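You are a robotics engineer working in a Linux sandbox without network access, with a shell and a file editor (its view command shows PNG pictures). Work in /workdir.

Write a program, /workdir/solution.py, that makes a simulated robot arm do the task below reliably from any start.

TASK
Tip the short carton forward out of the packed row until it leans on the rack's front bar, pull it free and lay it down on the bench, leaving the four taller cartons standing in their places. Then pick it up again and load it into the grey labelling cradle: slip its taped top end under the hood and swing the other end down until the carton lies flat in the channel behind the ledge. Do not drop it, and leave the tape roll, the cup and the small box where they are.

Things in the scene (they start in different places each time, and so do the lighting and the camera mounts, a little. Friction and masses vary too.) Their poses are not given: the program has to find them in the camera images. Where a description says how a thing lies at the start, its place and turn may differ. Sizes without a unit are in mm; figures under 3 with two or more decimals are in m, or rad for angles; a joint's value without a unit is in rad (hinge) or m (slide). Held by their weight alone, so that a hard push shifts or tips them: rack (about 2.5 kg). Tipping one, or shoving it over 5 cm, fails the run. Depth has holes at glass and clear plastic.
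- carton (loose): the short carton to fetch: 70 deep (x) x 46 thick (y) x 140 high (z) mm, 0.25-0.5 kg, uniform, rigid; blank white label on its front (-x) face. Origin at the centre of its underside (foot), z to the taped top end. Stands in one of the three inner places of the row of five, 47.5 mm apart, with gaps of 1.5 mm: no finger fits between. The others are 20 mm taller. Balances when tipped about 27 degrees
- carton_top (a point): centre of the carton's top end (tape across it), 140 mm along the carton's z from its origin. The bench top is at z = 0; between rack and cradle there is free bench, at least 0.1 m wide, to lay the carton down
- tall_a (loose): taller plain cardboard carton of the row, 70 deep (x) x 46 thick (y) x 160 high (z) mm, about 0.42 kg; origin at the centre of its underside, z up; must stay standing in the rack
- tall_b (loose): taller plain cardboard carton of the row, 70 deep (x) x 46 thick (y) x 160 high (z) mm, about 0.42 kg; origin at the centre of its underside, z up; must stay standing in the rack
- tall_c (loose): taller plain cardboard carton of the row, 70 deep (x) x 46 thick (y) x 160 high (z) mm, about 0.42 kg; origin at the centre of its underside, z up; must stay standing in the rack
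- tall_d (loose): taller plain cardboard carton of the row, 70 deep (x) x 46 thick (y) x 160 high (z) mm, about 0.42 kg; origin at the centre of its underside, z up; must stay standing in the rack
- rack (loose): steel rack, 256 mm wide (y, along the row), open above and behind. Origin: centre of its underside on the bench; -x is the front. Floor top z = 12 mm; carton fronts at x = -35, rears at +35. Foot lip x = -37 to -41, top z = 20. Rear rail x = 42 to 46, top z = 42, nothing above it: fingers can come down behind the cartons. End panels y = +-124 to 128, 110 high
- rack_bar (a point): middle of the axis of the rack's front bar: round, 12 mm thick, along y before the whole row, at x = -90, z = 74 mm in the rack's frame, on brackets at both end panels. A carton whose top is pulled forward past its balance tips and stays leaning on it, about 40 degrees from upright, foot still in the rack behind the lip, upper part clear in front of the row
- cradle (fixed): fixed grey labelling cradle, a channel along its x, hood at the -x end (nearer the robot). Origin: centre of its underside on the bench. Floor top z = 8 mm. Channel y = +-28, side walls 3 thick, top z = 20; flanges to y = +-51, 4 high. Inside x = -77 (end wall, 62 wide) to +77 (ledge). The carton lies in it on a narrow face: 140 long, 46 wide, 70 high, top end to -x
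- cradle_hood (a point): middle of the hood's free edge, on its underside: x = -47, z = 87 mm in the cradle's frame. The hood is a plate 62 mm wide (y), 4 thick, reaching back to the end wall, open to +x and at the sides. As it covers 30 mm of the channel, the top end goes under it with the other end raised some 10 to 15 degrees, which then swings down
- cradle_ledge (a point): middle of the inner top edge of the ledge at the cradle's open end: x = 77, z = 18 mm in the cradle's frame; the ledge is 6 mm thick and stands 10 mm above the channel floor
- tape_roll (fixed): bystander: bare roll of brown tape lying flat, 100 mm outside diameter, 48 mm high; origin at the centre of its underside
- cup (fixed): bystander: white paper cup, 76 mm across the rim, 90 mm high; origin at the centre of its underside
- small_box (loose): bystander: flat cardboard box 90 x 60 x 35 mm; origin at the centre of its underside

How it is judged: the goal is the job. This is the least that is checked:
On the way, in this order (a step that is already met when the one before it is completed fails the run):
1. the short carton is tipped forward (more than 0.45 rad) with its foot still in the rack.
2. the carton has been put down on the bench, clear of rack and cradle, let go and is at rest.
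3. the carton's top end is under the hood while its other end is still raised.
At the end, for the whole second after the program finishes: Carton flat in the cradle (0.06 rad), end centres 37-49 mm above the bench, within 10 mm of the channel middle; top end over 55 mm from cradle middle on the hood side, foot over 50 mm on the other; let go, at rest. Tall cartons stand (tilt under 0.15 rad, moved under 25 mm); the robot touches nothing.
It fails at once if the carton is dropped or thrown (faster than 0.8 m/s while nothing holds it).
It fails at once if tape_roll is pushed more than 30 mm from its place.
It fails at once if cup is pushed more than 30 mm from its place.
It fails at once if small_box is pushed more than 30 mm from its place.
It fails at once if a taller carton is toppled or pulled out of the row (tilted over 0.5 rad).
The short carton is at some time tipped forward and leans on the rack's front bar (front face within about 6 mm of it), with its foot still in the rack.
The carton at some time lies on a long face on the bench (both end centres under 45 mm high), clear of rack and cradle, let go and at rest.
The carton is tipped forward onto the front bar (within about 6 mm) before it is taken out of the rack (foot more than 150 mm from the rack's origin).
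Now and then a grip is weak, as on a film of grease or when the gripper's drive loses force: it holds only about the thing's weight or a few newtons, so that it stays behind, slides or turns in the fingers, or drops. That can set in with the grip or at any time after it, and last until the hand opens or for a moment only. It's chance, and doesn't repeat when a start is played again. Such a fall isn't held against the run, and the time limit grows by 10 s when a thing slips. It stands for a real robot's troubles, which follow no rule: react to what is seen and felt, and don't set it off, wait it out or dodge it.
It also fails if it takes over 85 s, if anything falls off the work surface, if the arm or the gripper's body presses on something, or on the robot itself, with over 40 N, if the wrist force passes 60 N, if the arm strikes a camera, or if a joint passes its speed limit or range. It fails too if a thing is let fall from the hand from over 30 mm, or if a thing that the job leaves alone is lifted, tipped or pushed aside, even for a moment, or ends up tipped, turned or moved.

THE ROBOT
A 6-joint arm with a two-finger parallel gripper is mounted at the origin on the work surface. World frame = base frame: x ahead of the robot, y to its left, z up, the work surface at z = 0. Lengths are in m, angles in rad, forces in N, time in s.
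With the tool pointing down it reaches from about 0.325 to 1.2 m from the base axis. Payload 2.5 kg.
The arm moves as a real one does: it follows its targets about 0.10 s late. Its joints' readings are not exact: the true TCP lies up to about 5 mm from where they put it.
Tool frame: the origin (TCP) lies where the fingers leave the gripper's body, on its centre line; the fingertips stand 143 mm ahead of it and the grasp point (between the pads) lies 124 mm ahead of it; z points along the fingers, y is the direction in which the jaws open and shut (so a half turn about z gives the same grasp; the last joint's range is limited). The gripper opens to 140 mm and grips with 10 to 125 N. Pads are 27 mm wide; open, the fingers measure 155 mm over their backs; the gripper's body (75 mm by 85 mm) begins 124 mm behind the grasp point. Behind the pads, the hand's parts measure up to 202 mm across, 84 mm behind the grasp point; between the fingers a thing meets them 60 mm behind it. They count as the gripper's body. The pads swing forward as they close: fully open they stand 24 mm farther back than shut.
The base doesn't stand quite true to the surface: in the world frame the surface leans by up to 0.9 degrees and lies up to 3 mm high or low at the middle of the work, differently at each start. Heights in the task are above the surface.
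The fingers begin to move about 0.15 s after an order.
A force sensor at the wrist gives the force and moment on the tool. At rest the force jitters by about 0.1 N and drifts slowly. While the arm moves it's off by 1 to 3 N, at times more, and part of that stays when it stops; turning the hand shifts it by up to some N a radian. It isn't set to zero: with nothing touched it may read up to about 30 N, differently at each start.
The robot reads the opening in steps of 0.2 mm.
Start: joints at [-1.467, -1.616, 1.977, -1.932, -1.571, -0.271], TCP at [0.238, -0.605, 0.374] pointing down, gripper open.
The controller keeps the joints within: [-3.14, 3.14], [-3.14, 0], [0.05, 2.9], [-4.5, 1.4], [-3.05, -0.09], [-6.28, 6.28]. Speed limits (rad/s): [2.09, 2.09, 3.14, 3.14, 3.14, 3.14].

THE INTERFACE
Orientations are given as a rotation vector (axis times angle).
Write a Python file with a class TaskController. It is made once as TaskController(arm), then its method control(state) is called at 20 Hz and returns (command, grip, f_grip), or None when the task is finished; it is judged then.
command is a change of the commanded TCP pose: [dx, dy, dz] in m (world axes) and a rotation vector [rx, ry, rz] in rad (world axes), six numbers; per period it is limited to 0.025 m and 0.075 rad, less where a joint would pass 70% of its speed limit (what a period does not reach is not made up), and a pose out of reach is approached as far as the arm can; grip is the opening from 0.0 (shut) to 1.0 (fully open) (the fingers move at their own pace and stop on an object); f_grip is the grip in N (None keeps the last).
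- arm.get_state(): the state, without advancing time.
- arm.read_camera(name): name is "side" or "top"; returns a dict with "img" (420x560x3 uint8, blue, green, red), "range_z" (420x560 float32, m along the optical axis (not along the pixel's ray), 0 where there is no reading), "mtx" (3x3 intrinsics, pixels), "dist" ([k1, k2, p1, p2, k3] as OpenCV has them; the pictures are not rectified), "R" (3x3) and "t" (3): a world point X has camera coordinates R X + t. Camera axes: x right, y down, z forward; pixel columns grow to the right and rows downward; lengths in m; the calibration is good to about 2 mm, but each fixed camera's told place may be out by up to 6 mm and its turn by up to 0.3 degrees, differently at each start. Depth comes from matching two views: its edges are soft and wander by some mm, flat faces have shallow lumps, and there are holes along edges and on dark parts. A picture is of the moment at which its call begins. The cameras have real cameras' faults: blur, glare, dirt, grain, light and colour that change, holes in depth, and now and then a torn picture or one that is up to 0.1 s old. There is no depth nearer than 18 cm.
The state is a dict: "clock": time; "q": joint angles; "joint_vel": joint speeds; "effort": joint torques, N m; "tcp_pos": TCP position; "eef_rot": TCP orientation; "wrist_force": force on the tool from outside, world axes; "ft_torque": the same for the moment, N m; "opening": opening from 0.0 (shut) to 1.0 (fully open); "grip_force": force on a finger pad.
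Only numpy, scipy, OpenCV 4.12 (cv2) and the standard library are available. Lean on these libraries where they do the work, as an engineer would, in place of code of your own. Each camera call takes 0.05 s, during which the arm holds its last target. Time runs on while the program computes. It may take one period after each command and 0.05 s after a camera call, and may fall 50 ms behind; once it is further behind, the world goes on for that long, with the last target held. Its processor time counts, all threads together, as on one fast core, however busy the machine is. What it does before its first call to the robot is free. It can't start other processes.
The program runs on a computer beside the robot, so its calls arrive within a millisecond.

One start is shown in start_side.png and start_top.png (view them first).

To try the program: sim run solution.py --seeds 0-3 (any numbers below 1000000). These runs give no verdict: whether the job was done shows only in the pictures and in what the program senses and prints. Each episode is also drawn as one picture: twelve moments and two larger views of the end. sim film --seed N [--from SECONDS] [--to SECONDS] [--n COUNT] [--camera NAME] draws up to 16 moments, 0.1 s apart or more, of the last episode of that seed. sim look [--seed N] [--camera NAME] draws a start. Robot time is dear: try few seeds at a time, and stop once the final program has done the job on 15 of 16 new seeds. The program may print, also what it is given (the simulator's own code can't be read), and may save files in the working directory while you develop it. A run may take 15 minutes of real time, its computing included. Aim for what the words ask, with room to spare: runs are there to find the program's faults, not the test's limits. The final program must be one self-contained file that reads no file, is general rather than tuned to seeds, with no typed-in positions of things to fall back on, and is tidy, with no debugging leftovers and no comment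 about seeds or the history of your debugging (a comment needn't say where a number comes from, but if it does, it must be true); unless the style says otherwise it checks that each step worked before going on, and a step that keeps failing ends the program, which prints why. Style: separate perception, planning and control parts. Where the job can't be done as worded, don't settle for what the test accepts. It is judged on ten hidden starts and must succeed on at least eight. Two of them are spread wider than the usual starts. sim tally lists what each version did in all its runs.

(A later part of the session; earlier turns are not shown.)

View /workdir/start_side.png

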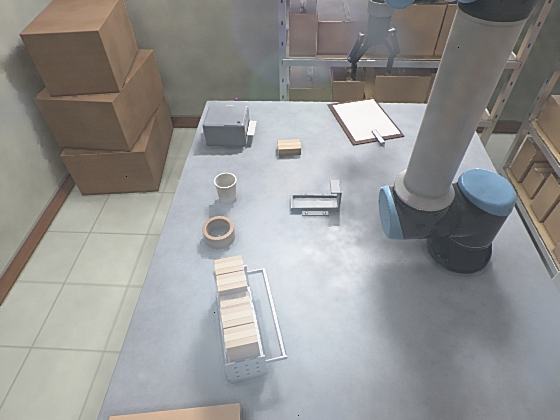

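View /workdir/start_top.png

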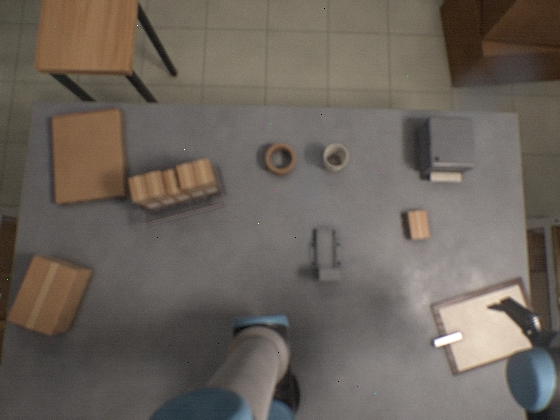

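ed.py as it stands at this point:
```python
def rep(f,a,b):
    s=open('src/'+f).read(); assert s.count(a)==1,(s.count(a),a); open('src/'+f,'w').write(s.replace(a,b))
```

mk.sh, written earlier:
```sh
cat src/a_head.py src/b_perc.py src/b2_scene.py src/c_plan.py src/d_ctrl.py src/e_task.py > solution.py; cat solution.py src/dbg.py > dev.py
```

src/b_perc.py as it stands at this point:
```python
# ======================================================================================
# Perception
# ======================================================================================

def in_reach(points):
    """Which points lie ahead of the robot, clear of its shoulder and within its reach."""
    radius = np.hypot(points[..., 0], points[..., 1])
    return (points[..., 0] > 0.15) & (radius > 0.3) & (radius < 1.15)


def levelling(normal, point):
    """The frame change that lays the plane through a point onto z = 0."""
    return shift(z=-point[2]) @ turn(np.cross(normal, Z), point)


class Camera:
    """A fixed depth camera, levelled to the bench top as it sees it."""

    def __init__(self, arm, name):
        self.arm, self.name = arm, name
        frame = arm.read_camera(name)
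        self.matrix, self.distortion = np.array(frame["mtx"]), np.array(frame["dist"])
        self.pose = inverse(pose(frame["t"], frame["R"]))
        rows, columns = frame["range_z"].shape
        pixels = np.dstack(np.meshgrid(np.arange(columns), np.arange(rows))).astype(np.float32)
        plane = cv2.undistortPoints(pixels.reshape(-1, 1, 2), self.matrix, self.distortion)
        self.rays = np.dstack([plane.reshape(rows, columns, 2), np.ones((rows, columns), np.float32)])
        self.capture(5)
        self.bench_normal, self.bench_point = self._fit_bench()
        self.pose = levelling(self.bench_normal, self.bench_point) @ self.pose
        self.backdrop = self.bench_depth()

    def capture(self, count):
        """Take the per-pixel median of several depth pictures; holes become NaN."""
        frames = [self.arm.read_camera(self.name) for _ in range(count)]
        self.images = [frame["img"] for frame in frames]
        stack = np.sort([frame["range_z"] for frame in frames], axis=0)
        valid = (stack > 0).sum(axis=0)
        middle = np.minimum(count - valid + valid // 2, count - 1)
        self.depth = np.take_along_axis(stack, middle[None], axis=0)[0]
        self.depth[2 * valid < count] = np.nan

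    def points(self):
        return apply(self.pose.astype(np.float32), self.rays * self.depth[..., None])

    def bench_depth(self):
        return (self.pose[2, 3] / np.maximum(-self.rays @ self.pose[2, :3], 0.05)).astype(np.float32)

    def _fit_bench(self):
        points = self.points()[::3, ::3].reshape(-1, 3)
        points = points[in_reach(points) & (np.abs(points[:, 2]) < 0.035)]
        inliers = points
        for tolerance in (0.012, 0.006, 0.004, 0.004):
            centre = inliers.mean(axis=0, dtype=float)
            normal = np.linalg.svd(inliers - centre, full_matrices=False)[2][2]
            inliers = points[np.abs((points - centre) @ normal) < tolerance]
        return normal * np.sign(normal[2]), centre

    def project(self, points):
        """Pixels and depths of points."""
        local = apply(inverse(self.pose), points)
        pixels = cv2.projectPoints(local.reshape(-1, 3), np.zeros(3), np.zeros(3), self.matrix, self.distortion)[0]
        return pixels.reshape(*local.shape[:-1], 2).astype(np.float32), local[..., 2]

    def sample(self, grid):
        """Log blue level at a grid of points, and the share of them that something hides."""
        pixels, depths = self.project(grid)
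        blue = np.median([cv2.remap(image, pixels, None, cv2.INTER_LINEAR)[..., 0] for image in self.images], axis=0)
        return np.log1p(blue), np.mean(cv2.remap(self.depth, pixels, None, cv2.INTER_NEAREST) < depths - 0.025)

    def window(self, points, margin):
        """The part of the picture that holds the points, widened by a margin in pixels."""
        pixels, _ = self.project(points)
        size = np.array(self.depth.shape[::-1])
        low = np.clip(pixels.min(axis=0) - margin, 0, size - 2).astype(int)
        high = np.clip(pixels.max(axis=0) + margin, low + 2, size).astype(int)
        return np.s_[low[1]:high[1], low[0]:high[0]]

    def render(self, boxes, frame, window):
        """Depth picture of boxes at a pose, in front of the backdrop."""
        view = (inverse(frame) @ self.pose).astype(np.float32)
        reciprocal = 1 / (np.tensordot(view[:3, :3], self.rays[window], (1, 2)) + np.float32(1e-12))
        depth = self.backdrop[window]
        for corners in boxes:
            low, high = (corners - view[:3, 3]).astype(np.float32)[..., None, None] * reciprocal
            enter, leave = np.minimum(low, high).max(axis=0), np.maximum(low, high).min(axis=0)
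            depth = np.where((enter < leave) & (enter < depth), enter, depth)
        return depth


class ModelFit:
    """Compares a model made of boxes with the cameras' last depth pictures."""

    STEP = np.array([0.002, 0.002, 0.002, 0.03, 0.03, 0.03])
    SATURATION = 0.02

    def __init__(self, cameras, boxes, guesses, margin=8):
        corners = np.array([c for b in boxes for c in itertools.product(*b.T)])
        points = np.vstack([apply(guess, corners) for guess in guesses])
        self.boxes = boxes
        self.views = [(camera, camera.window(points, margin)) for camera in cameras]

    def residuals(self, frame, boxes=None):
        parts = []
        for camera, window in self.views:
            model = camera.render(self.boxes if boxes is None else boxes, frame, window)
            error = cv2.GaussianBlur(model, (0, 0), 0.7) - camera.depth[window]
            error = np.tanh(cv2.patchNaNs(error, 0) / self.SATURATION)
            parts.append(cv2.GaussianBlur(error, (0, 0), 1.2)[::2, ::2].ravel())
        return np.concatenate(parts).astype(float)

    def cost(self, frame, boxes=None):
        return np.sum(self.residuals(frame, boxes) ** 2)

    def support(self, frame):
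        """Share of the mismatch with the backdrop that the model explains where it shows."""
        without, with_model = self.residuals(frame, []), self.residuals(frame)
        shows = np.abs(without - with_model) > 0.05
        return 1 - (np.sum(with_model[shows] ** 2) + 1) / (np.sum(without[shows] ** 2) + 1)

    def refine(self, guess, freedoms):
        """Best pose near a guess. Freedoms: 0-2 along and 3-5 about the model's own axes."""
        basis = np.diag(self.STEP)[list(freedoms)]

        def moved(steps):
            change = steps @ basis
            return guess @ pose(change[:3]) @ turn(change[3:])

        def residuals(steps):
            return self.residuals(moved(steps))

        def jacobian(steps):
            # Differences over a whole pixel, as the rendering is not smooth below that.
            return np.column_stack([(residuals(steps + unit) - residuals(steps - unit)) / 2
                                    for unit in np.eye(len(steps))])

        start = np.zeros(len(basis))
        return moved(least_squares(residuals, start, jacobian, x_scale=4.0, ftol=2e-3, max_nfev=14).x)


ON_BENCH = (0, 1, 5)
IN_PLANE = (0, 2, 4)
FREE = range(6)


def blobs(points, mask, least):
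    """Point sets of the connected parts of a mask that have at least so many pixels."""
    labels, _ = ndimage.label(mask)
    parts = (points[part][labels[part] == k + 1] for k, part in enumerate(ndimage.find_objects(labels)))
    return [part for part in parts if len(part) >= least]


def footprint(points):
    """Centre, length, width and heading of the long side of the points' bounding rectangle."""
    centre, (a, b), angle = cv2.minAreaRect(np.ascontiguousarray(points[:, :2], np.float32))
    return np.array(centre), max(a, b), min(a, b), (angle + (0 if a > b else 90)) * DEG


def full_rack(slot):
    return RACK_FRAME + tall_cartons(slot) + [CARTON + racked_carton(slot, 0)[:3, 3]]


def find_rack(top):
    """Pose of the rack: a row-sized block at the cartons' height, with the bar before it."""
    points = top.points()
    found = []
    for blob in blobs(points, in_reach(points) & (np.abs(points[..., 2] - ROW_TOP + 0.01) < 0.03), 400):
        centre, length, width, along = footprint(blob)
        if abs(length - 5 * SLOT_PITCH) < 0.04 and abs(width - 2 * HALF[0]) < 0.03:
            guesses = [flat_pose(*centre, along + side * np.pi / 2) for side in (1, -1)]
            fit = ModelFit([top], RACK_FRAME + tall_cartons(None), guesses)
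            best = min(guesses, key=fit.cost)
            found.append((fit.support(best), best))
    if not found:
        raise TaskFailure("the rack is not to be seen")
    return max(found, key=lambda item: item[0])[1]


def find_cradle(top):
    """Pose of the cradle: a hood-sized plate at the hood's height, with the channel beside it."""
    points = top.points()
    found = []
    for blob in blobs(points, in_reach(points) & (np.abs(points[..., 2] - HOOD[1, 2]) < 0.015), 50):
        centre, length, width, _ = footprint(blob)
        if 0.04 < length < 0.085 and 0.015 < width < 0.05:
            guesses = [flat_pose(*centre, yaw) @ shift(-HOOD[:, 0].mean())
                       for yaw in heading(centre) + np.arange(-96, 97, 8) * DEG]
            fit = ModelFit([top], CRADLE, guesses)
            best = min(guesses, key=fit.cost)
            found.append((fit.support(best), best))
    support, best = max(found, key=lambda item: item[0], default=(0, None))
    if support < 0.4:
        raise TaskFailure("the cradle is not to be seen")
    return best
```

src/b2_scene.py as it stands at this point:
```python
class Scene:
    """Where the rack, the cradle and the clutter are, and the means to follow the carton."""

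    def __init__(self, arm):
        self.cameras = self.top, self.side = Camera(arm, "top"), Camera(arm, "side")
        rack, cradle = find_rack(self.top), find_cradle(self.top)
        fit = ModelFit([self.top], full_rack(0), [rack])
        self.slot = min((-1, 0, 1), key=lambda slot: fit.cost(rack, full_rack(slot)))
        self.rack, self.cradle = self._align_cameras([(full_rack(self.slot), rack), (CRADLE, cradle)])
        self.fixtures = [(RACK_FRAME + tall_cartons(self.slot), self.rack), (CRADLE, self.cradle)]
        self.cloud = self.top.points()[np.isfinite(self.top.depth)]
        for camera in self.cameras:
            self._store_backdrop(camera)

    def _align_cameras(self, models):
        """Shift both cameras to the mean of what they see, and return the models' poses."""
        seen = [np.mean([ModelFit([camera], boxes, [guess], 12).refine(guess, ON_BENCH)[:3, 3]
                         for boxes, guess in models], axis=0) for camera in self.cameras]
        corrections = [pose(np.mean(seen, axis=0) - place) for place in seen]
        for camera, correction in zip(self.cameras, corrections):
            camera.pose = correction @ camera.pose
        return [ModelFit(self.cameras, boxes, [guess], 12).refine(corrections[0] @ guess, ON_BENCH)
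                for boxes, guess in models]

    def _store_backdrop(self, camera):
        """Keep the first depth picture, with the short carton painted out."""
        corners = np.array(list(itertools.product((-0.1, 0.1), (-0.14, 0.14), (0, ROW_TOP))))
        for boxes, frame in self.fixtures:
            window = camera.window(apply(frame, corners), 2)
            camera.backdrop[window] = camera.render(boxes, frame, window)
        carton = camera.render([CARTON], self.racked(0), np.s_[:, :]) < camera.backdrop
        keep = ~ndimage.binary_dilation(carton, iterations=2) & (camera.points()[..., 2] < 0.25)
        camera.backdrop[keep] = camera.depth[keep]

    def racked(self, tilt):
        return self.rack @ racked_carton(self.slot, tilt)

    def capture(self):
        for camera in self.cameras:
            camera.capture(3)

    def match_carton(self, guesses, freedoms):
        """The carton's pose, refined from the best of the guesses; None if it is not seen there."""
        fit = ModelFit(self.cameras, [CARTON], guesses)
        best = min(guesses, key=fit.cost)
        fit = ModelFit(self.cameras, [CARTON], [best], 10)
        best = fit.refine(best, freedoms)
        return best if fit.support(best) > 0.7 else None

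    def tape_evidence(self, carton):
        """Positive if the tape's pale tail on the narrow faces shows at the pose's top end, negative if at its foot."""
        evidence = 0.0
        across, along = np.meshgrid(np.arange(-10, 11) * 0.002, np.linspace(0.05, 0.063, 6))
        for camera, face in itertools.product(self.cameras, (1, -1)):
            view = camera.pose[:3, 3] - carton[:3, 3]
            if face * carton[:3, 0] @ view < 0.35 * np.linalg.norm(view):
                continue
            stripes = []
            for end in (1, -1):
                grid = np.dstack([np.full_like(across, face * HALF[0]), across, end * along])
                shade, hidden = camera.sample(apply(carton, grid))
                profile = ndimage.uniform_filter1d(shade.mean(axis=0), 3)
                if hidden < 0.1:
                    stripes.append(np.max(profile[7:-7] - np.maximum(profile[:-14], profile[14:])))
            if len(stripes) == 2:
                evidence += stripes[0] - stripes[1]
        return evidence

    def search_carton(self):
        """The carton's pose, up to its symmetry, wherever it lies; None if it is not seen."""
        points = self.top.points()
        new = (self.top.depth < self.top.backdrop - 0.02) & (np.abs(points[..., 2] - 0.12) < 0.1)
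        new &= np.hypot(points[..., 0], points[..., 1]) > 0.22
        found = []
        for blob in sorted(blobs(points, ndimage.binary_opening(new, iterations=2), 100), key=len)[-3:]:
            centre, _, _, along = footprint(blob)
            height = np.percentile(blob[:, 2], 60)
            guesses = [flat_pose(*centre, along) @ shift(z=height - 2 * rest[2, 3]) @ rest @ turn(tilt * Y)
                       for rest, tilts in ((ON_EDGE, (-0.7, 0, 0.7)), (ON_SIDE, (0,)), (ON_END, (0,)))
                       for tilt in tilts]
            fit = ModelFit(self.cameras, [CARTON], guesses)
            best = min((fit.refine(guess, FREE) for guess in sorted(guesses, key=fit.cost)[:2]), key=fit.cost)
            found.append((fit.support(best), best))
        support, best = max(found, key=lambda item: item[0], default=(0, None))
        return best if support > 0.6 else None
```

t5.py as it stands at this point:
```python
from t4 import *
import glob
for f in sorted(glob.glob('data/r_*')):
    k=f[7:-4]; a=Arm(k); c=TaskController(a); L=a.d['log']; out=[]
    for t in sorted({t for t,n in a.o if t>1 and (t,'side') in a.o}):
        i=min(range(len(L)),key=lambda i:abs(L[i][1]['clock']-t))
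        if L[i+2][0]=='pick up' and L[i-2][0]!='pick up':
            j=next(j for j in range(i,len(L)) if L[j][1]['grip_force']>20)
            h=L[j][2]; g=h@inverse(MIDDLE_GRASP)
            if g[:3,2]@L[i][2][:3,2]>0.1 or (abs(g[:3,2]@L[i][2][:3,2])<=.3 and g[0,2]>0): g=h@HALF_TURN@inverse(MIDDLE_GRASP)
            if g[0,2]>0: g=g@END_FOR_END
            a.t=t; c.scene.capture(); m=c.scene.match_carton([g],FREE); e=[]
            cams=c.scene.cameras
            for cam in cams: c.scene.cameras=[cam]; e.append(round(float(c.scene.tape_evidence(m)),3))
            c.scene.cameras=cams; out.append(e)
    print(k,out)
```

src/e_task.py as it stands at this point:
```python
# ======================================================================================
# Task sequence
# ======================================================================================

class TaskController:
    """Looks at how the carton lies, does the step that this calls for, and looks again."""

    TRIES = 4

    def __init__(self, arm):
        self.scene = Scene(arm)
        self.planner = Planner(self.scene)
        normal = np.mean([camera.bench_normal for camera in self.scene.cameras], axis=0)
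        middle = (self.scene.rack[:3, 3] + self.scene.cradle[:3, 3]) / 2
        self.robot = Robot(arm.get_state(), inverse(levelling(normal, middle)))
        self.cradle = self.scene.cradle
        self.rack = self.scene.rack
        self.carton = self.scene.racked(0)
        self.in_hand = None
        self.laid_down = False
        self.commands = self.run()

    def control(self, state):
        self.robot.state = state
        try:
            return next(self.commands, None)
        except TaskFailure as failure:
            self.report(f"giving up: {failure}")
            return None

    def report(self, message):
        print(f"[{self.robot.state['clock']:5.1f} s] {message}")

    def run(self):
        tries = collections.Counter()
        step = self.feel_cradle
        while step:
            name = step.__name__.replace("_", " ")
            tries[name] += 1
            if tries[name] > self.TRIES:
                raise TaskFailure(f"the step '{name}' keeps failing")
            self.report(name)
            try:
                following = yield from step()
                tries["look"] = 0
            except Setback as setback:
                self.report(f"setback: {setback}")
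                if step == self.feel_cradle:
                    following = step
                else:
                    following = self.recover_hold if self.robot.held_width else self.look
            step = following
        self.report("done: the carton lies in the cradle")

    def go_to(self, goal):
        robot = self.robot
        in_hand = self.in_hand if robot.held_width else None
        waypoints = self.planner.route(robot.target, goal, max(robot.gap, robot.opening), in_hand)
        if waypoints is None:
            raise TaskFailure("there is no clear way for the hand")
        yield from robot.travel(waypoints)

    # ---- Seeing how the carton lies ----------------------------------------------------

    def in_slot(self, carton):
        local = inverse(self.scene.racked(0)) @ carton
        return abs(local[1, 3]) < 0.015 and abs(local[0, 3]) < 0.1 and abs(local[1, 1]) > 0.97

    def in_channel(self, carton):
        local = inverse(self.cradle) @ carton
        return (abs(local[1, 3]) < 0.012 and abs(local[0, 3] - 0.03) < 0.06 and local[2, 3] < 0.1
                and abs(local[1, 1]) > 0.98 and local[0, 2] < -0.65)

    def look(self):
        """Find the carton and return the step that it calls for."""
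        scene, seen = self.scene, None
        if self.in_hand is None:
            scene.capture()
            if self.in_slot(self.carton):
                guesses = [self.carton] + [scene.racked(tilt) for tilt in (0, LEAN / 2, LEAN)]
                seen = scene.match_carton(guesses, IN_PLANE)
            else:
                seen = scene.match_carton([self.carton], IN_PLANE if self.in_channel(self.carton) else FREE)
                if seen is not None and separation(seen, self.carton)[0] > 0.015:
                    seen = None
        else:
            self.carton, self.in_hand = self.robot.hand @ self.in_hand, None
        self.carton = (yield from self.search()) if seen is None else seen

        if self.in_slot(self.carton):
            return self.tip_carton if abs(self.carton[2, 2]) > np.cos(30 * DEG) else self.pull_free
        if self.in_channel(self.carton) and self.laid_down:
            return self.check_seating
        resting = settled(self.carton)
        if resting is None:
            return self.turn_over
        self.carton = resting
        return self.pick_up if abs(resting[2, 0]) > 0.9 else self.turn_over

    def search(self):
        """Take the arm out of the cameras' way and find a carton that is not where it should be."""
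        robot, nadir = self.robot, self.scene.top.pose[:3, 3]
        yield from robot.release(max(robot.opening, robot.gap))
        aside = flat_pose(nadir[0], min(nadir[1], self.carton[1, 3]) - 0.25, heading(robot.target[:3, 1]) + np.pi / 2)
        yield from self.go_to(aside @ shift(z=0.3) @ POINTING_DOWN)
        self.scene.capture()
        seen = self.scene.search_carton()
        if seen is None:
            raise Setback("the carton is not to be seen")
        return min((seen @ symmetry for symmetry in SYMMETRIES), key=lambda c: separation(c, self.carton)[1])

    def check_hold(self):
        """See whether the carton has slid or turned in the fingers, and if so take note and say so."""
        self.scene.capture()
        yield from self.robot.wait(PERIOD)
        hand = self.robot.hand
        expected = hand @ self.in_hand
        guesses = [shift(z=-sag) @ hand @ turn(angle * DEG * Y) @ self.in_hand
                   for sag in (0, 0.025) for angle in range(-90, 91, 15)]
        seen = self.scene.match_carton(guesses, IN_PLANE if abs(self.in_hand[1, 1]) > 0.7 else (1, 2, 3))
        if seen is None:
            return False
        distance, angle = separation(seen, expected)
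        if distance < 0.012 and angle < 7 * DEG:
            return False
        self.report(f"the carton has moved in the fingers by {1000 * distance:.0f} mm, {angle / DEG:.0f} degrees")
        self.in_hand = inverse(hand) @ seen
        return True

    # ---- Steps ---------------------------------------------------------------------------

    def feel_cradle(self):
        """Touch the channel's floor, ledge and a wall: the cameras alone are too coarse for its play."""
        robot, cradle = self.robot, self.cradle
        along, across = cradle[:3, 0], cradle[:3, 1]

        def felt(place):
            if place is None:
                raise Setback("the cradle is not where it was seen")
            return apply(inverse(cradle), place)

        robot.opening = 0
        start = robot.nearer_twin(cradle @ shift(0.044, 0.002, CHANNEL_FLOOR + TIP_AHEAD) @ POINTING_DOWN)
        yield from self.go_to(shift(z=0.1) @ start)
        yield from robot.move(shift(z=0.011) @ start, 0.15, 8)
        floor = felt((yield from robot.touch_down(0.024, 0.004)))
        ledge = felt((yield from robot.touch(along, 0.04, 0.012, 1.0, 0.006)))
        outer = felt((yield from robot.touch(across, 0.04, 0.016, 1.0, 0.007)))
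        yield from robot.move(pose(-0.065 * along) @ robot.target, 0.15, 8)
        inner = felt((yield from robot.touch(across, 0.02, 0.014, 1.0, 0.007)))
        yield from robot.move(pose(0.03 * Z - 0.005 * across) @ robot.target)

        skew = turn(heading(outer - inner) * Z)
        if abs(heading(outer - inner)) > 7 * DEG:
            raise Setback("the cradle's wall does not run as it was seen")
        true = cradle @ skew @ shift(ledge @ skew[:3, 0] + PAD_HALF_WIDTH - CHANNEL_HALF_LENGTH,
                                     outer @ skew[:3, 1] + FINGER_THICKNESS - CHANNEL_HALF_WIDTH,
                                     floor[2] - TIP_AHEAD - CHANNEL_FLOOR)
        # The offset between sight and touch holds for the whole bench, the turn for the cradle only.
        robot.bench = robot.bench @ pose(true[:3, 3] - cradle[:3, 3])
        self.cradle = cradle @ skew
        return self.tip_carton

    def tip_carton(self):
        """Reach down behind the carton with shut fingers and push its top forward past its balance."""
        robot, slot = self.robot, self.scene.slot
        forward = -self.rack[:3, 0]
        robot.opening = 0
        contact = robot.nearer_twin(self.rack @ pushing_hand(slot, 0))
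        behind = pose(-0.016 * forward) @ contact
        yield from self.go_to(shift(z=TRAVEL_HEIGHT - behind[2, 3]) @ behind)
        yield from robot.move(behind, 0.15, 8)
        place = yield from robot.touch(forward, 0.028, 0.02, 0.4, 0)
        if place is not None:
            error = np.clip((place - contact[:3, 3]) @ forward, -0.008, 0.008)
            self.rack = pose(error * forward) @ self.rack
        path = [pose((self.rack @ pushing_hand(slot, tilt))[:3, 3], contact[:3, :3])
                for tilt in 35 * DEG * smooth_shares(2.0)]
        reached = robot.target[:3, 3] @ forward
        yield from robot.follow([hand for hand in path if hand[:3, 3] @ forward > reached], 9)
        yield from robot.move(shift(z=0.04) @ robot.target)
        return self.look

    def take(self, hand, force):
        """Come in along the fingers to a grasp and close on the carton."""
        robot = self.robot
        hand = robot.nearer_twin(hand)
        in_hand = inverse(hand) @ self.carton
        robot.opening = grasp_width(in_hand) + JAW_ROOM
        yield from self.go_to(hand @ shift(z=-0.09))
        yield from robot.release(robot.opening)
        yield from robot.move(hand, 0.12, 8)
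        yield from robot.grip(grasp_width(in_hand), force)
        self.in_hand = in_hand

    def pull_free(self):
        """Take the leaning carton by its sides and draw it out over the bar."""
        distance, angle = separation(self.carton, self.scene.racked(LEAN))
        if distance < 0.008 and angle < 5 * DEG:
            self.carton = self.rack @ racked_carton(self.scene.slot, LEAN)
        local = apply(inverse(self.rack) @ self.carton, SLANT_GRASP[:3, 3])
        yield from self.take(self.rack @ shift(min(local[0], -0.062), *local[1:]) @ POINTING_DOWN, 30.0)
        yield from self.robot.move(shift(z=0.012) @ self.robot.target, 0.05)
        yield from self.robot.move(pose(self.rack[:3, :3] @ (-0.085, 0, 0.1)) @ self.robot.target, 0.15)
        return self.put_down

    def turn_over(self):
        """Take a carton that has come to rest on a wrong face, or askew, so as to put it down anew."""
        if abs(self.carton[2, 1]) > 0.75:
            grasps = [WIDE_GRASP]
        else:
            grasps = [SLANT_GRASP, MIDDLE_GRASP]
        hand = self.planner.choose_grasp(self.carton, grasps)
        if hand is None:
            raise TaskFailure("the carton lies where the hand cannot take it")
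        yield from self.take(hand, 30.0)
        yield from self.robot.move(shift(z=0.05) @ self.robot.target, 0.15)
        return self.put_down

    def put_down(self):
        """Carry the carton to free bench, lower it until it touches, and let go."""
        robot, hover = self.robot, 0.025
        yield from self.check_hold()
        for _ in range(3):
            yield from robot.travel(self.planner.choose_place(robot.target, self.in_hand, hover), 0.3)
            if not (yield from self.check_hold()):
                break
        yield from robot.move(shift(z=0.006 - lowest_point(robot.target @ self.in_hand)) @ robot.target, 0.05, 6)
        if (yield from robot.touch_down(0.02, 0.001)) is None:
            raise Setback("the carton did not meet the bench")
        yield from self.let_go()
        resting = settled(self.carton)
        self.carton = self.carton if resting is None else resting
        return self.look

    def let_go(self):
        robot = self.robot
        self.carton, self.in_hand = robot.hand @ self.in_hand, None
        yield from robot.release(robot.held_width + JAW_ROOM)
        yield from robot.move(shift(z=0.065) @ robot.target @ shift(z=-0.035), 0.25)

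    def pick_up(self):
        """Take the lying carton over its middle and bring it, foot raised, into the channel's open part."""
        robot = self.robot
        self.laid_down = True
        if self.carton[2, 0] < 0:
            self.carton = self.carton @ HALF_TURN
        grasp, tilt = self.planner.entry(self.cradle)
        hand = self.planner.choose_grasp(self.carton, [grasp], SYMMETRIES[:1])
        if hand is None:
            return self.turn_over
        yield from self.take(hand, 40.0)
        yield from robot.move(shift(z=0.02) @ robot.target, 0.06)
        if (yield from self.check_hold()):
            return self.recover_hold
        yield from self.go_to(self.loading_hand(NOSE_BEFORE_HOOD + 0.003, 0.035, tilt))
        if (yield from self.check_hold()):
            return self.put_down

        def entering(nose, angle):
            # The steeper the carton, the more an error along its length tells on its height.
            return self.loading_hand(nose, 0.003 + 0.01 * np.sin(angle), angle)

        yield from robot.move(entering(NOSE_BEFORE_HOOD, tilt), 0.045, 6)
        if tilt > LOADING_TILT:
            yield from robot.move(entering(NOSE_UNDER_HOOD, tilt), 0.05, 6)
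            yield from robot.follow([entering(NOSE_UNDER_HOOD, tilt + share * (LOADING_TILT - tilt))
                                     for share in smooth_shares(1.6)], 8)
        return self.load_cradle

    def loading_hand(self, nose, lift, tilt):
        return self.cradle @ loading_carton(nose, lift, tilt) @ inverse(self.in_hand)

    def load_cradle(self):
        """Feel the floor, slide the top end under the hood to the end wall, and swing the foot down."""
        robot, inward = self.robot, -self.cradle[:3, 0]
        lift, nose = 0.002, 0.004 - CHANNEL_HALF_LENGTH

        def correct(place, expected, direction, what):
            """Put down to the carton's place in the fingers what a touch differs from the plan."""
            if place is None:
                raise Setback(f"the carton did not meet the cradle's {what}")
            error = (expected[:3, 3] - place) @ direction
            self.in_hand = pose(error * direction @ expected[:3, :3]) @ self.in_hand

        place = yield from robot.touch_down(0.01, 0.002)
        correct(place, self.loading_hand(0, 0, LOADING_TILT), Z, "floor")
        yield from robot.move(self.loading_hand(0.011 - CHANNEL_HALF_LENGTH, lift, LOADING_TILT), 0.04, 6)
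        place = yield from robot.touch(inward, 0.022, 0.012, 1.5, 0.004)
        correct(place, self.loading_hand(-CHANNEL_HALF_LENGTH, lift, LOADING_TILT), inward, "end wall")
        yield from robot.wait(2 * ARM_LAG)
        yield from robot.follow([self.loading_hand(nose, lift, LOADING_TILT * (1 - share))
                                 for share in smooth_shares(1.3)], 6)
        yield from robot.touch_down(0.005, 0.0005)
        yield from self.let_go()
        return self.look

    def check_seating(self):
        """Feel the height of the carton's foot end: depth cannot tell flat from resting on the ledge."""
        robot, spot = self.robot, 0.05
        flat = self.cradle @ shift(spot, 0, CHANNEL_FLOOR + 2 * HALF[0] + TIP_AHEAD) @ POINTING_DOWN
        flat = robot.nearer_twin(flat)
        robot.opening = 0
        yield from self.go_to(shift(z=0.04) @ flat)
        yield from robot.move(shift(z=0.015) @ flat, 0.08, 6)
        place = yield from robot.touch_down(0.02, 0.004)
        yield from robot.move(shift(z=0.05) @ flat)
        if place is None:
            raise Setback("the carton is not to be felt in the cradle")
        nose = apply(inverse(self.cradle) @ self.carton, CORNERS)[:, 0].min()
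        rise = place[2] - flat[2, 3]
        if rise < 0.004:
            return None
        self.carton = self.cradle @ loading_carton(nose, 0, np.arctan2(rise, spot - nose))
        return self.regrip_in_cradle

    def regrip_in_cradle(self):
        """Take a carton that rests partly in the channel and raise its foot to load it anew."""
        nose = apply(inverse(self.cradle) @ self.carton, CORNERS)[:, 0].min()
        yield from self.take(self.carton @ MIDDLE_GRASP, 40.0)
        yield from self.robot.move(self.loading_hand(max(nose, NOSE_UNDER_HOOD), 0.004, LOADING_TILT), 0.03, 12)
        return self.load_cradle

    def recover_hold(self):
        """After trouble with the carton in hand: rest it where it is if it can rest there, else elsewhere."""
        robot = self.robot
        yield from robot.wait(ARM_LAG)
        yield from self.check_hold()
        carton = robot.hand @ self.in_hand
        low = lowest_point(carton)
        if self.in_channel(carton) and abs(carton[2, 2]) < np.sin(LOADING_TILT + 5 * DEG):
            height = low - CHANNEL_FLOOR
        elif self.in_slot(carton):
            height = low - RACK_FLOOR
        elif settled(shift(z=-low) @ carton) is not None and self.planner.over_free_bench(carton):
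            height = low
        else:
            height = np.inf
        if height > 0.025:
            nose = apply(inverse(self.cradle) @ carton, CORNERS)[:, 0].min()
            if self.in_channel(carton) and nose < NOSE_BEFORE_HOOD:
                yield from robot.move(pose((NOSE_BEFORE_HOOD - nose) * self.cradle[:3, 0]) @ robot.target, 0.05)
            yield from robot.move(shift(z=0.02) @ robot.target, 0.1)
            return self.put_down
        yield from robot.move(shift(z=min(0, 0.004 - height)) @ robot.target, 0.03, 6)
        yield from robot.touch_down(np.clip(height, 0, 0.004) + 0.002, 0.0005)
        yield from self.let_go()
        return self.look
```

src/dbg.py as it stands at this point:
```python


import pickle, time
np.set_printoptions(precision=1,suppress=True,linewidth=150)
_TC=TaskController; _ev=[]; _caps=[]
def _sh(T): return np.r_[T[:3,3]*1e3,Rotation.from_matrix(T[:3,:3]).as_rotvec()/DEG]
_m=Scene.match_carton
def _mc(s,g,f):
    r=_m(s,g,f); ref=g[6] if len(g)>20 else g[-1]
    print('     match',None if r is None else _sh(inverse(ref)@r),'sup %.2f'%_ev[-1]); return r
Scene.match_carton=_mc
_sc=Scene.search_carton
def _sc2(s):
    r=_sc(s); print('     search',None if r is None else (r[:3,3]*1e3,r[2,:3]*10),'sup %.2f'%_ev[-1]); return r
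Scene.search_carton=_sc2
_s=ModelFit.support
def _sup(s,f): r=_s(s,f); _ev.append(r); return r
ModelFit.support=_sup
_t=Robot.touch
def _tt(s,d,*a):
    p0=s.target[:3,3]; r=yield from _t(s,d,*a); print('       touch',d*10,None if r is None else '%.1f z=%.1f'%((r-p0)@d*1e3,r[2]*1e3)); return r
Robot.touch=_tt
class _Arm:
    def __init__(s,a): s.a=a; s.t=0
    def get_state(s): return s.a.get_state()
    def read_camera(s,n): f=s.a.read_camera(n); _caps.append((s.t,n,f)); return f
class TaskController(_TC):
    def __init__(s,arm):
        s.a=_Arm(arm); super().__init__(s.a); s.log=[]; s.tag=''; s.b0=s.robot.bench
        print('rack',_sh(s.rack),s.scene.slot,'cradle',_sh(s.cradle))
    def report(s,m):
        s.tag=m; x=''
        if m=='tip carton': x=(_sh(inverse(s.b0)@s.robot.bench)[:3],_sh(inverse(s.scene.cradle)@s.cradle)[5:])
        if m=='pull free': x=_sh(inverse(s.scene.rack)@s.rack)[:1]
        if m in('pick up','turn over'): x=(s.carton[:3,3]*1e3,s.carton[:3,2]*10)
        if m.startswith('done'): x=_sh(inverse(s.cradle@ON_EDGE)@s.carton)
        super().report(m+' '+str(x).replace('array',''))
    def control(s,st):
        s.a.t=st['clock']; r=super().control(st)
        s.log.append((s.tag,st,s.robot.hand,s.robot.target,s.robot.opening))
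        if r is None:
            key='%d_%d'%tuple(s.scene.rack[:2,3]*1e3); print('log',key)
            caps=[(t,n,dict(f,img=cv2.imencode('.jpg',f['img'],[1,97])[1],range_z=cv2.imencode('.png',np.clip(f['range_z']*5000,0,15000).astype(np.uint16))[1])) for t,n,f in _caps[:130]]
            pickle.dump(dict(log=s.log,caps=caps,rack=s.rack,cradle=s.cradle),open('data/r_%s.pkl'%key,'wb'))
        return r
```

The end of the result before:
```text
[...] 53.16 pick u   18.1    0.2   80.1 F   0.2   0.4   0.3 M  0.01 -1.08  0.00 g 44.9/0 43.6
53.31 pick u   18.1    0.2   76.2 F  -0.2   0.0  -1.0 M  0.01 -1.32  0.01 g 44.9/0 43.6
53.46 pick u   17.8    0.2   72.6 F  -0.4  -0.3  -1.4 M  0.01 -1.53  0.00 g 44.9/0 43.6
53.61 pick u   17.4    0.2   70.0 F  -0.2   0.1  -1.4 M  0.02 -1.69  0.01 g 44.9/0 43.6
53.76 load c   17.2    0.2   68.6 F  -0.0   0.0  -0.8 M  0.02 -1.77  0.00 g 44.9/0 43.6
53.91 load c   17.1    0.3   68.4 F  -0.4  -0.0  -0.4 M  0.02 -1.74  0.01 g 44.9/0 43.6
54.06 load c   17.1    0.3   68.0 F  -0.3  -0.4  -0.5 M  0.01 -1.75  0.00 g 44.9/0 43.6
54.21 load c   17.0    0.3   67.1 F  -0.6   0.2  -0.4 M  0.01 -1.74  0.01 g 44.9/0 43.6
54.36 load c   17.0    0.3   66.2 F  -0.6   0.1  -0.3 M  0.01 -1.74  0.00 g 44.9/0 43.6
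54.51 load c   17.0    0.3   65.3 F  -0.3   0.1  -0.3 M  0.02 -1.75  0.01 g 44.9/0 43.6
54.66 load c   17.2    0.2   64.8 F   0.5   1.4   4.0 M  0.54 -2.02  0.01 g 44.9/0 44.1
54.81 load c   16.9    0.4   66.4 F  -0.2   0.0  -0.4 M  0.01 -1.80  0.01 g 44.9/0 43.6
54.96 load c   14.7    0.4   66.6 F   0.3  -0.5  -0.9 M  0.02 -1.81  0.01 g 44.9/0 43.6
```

```bash
cd /workdir; python3 - <<'E'
from ed import rep
rep('b_perc.py',"np.mean(cv2.remap(self.depth, pixels, None, cv2.INTER_NEAREST) < depths - 0.025)","1 - np.mean(cv2.remap(self.depth, pixels, None, cv2.INTER_NEAREST) > depths - 0.015)")
rep('b2_scene.py',"profile[14:])))","profile[14:]), initial=0))")
s=open('t5.py').read()
s=s.replace("            c.scene.cameras=cams;","""            A,B=np.meshgrid(np.arange(-40,41)*.001,np.arange(-90,91)*.001)
            ims.append(np.vstack([cv2.resize(cv2.remap(np.median(cam.images,0).astype(np.uint8),cam.project(apply(m,np.dstack([A*0+.035*np.sign(m[2,0]),A,-B])))[0],None,1),None,fx=1.6,fy=1.6) for cam in cams]))
            c.scene.cameras=cams;""").replace("import glob","import glob; ims=[]")+"cv2.imwrite('z.png',np.hstack(ims))\n"
open('t5.py','w').write(s)
E
sh mk.sh; python3 t5.py
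```

View /workdir/z.png

```text
454_259 [[0.117, 0.0]]
471_245 [[0.128, 0.144]]
514_311 [[-0.005, 0.0]]
546_186 [[0.204, 0.0], [0.0, 0.119], [0.0, 0.118], [0.0, 0.114]]
567_195 [[0.14, 0.0]]
568_116 [[0.0, 0.0]]
579_229 [[0.0, 0.0]]
647_141 [[0.098, 0.168], [0.0, 0.0]]
660_80 [[0.0, 0.0]]
```

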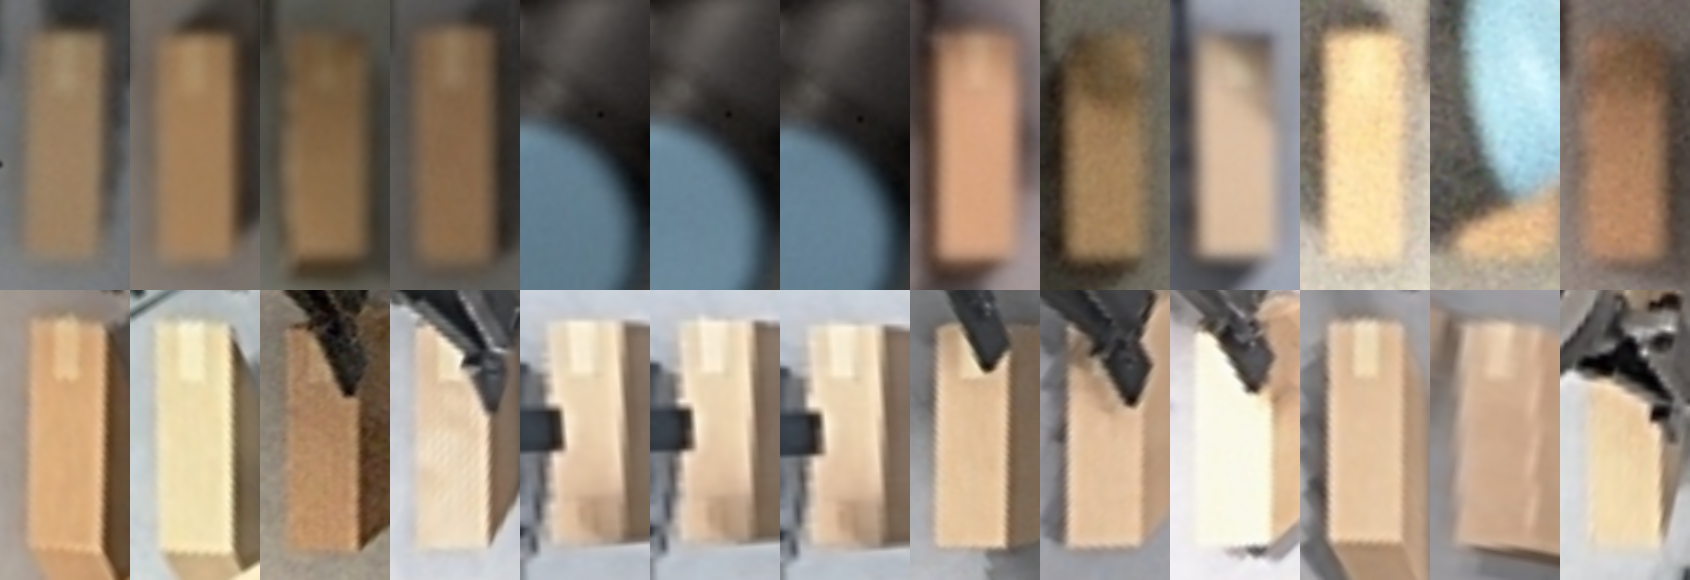

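```bash
cd /workdir; python3 - <<'E'
from ed import rep
rep('b2_scene.py',"np.linspace(0.05, 0.063, 6)","np.linspace(0.042, 0.06, 8)")
rep('b2_scene.py',"hidden < 0.1","hidden < 0.15")
rep('e_task.py',"        self.laid_down = False\n","        self.laid_down = False\n        self.ends_in_doubt = False\n")
rep('e_task.py','''if seen is None else seen

''','''if seen is None else seen
        if self.ends_in_doubt:
            self.check_ends()

''')
rep('e_task.py','''        return min((seen @ symmetry for symmetry in SYMMETRIES), key=lambda c: separation(c, self.carton)[1])
''','''        self.ends_in_doubt = not self.in_slot(seen)
        # Until the tape is seen: the top points as it did, or the way the carton has toppled.
        moved = (seen[:3, 3] - self.carton[:3, 3]) * (1, 1, 0)
        top = self.carton[:3, 2] + self.carton[2, 2] * moved / HALF[2] + 0.3 * Z
        return max((seen @ symmetry for symmetry in SYMMETRIES),
                   key=lambda option: (option[:3, 2] @ top > 0, option[:3, 1] @ self.carton[:3, 1]))

    def check_ends(self):
        evidence = self.scene.tape_evidence(self.carton)
        if abs(evidence) > 0.06:
            self.ends_in_doubt = False
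            if evidence < 0:
                self.carton = self.carton @ END_FOR_END
''')
rep('e_task.py',"TRIES = 4","TRIES = 5")
rep('dbg.py','class _Arm:','''_te=Scene.tape_evidence
def _tev(s,c): r=_te(s,c); print('     tape %.3f'%r); return r
Scene.tape_evidence=_tev
class _Arm:''')
E
sh mk.sh; cat > go.sh <<'E'
sim run ${2:-dev.py} --seeds $1 > last.txt; cat last.txt >> all.txt; grep -v -e '  touch' -e printed last.txt | cut -c1-150
E
sh go.sh 8,11,12,13,14,15
```

```text
seed 8: ran (61.76 s, 0.56 s of it while the program computed)
  peaks (forces smoothed over 0.04 s; joint_speed as a share of its limit): {'wrist_N': 13.18, 'joint_speed': 0.58}
    rack [546.  186.5   0.    0.    0.   12.9] 1 cradle [ 542.5 -236.6    0.     0.     0.    -8.4]
    [  0.8 s] feel cradle 
    [ 12.0 s] tip carton (([5.3, 0.9, 2. ]), ([0.5]))
    [ 19.1 s] look 
         match [ 0. -0. -0.  0. -0. -0.] sup 0.90
    [ 19.1 s] pull free [-1.1]
    [ 24.2 s] put down 
         match [-0.8  0.  -1.7  0.   2.8 -0. ] sup 0.86
         match [-3.5 -0.  -5.4  0.   2.5 -0. ] sup 0.88
    [ 30.3 s] look 
         match [-2.   1.9 -5.3 -0.2 -1.1 -0.7] sup 0.95
    [ 30.3 s] pick up (([339.4, 219. ,  35. ]), ([-2.6,  9.7,  0. ]))
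    [ 35.2 s] setback: the grip has weakened or shifted 
    [ 35.2 s] recover hold 
         match [-16.1   0.   -2.5   0.   -3.    0. ] sup 0.87
    [ 35.6 s] the carton has moved in the fingers by 16 mm, 3 degrees 
    [ 37.1 s] look 
         match [-1.4  2.2 -0.7  0.2  2.2 -0.5] sup 0.95
    [ 37.1 s] pick up (([342.3, 216.4,  35. ]), ([-2.6,  9.7,  0. ]))
         match [-0.5 -0.   0.2 -0.  -2.9  0. ] sup 0.86
         match [-2.8  0.   0.5  0.   0.1  0. ] sup 0.86
    [ 48.8 s] load cradle 
    [ 55.1 s] look 
         match [-0.5  0.   1.3  0.   0.4 -0. ] sup 0.91
    [ 55.1 s] check seating 
    [ 60.1 s] done: the carton lies in the cradle [ 7.8  0.1  4.5 -0.   0.4 -0. ]
    log 546_186
seed 11: ran (53.51 s, 0.46 s of it while the program computed)
  peaks (forces smoothed over 0.04 s; joint_speed as a share of its limit): {'wrist_N': 15.1, 'joint_speed': 0.58}
    rack [595.6 162.2   0.    0.    0.   -2.1] 0 cradle [ 544.9 -312.6    0.     0.     0.   -15.4]
    [  0.8 s] feel cradle 
    [ 11.8 s] tip carton (([ 2.7, -2.8, -0. ]), ([-0.5]))
    [ 18.6 s] look 
         match [ 1.  -0.  -1.5 -0.  -0.8 -0. ] sup 0.96
    [ 18.6 s] pull free [1.9]
    [ 23.7 s] put down 
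         match [ 0.1  0.  -0.3 -0.  -0.3 -0. ] sup 0.87
         match [ 1.7  0.  -2.6 -0.   1.1 -0. ] sup 0.87
    [ 29.9 s] look 
         match [-1.8 -4.1 -4.1  0.7  2.4  3.2] sup 0.93
    [ 29.9 s] pick up (([369.1, 137.1,  35. ]), ([-5.1,  8.6,  0. ]))
         match [ 0.9  0.  -0.4  0.  -0.   0. ] sup 0.85
         match [-3.2  0.  -0.5  0.  -0.1 -0. ] sup 0.83
    [ 39.9 s] load cradle 
    [ 47.0 s] look 
         match [-1.4 -0.  -0.7 -0.  -1.4  0. ] sup 0.92
    [ 47.0 s] check seating 
    [ 51.9 s] done: the carton lies in the cradle [ 6.4  0.2  2.6  0.  -1.3 -0. ]
    log 595_162
seed 12: ran (51.85 s, 0.45 s of it while the program computed)
  peaks (forces smoothed over 0.04 s; joint_speed as a share of its limit): {'wrist_N': 11.47, 'joint_speed': 0.56}
    rack [580.1 294.2   0.    0.    0.    0.9] 0 cradle [ 526.1 -160.6    0.     0.     0.   -16.7]
    [  0.8 s] feel cradle 
    [ 11.4 s] tip carton (([ 2.3, -5.8,  2.9]), ([0.6]))
    [ 18.3 s] look 
         match [-0.1  0.  -0.2 -0.  -1.3  0. ] sup 0.95
    [ 18.3 s] pull free [-0.1]
    [ 23.4 s] put down 
         match [ 2.7  0.  -1.5  0.   1.3 -0. ] sup 0.87
         match [ 1.5  0.  -3.8  0.   0.8 -0. ] sup 0.85
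    [ 28.4 s] look 
         match [-0.5 -4.3 -6.3  0.5  0.3  2. ] sup 0.93
    [ 28.4 s] pick up (([331.4, 260.1,  35. ]), ([-8.7,  4.9, -0. ]))
         match [ 1.1 -0.   0.2  0.   0.8 -0. ] sup 0.85
         match [-2.8 -0.   0.5 -0.   1.4 -0. ] sup 0.86
    [ 38.4 s] load cradle 
    [ 45.3 s] look 
         match [ 0.8 -0.  -0.7  0.   4.3  0. ] sup 0.92
    [ 45.3 s] check seating 
    [ 50.3 s] done: the carton lies in the cradle [ 8.7  0.1  2.7  0.   4.4 -0. ]
    log 580_294
seed 13: ran (56.38 s, 0.53 s of it while the program computed)
  peaks (forces smoothed over 0.04 s; joint_speed as a share of its limit): {'wrist_N': 14.7, 'joint_speed': 0.5}
    rack [637.9 245.2   0.    0.    0.    2. ] -1 cradle [ 601.2 -114.     0.     0.     0.   -20.9]
    [  0.8 s] feel cradle 
    [ 13.8 s] tip carton (([ 4. , -2.2,  2.7]), ([1.2]))
    [ 20.4 s] look 
         match [ 0.7  0.  -0.2 -0.  -1.1  0. ] sup 0.94
    [ 20.4 s] pull free [-0.1]
    [ 25.4 s] put down 
         match [ 2.5  0.  -1.6 -0.   1.9  0. ] sup 0.90
         match [ 1.  -0.  -2.6 -0.   1.9 -0. ] sup 0.90
    [ 31.2 s] look 
         match [-0.6 -0.1 -3.4 -0.1  0.7 -1.4] sup 0.92
    [ 31.2 s] pick up (([414.8, 164.8,  35. ]), ([-7.1,  7.1,  0. ]))
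         match [ 0.9 -0.  -1.4 -0.  -1.8  0. ] sup 0.85
         match [-3.   0.   1.3  0.  -2.1  0. ] sup 0.89
    [ 43.5 s] load cradle 
    [ 49.7 s] look 
         match [-0.1  0.  -0.8 -0.  -2.8  0. ] sup 0.90
    [ 49.7 s] check seating 
    [ 54.8 s] done: the carton lies in the cradle [ 7.8  0.1  2.5  0.  -2.8 -0. ]
    log 637_245
seed 14: ran (52.73 s, 0.47 s of it while the program computed)
  peaks (forces smoothed over 0.04 s; joint_speed as a share of its limit): {'wrist_N': 11.59, 'joint_speed': 0.61}
    rack [623.6 234.3   0.    0.    0.   14.6] -1 cradle [ 463.1 -335.7    0.     0.     0.     1.2]
    [  0.8 s] feel cradle 
    [ 11.1 s] tip carton (([ 2.9, -5.9,  1.7]), ([1.8]))
    [ 18.2 s] look 
         match [ 0.5 -0.  -0.7  0.  -2.7  0. ] sup 0.93
    [ 18.2 s] pull free [0.]
    [ 23.3 s] put down 
         match [ 0.7  0.  -0.3 -0.  -0.   0. ] sup 0.85
         match [ 4.1 -0.  -0.3  0.  -1.7 -0. ] sup 0.89
    [ 29.6 s] look 
         match [-0.9 -2.1 -0.2  1.1 -0.7 -1.1] sup 0.93
    [ 29.6 s] pick up (([515.3, -51. ,  35. ]), ([-6.9, -7.2, -0. ]))
         match [ 4.8  0.  -0.1  0.   3.8 -0. ] sup 0.87
         match [ 0.5 -0.  -4.6  0.   2.5 -0. ] sup 0.87
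    [ 38.4 s] load cradle 
    [ 46.2 s] look 
         match [-1.2  0.  -0.9  0.   0.1 -0. ] sup 0.94
    [ 46.2 s] check seating 
    [ 51.1 s] done: the carton lies in the cradle [ 7.   0.3  2.3 -0.   0.1 -0. ]
    log 623_234
seed 15: ran (53.87 s, 0.47 s of it while the program computed)
  peaks (forces smoothed over 0.04 s; joint_speed as a share of its limit): {'wrist_N': 20.2, 'joint_speed': 0.62}
    rack [533.3 117.5   0.    0.    0.   -2.5] -1 cradle [ 501.8 -151.6    0.     0.     0.    -9.1]
    [  0.8 s] feel cradle 
    [ 12.3 s] tip carton (([ 7.2, -4.6,  0.2]), ([0.1]))
    [ 18.7 s] look 
         match [ 1.2  0.  -2.5  0.  -2.6  0. ] sup 0.92
    [ 18.7 s] pull free [-1.1]
    [ 23.8 s] put down 
         match [ 3.9  0.  -3.6 -0.   3.  -0. ] sup 0.91
         match [ 2.2  0.  -5.7  0.   0.6 -0. ] sup 0.88
    [ 30.1 s] look 
         match [-0.4 -0.8 -5.5 -0.3  0.6 -1.4] sup 0.93
    [ 30.1 s] pick up (([306.6, 247. ,  35. ]), ([-7. ,  7.1, -0. ]))
         match [-0.2  0.  -0.3 -0.   0.5  0. ] sup 0.88
         match [-4.2  0.  -0.8 -0.   0.2 -0. ] sup 0.88
    [ 40.4 s] load cradle 
    [ 47.4 s] look 
         match [ 0.8 -0.   0.7 -0.   1.1  0. ] sup 0.93
    [ 47.4 s] check seating 
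    [ 52.3 s] done: the carton lies in the cradle [ 8.7  0.2  4.1  0.   1.1 -0. ]
    log 533_117
seed 8 drawn, picture: /workdir/pics/film_28_8.png
seed 11 drawn, picture: /workdir/pics/film_28_11.png
seed 12 drawn, picture: /workdir/pics/film_28_12.png
seed 13 drawn, picture: /workdir/pics/film_28_13.png
seed 14 drawn, picture: /workdir/pics/film_28_14.png
seed 15 drawn, picture: /workdir/pics/film_28_15.png
6 run
```

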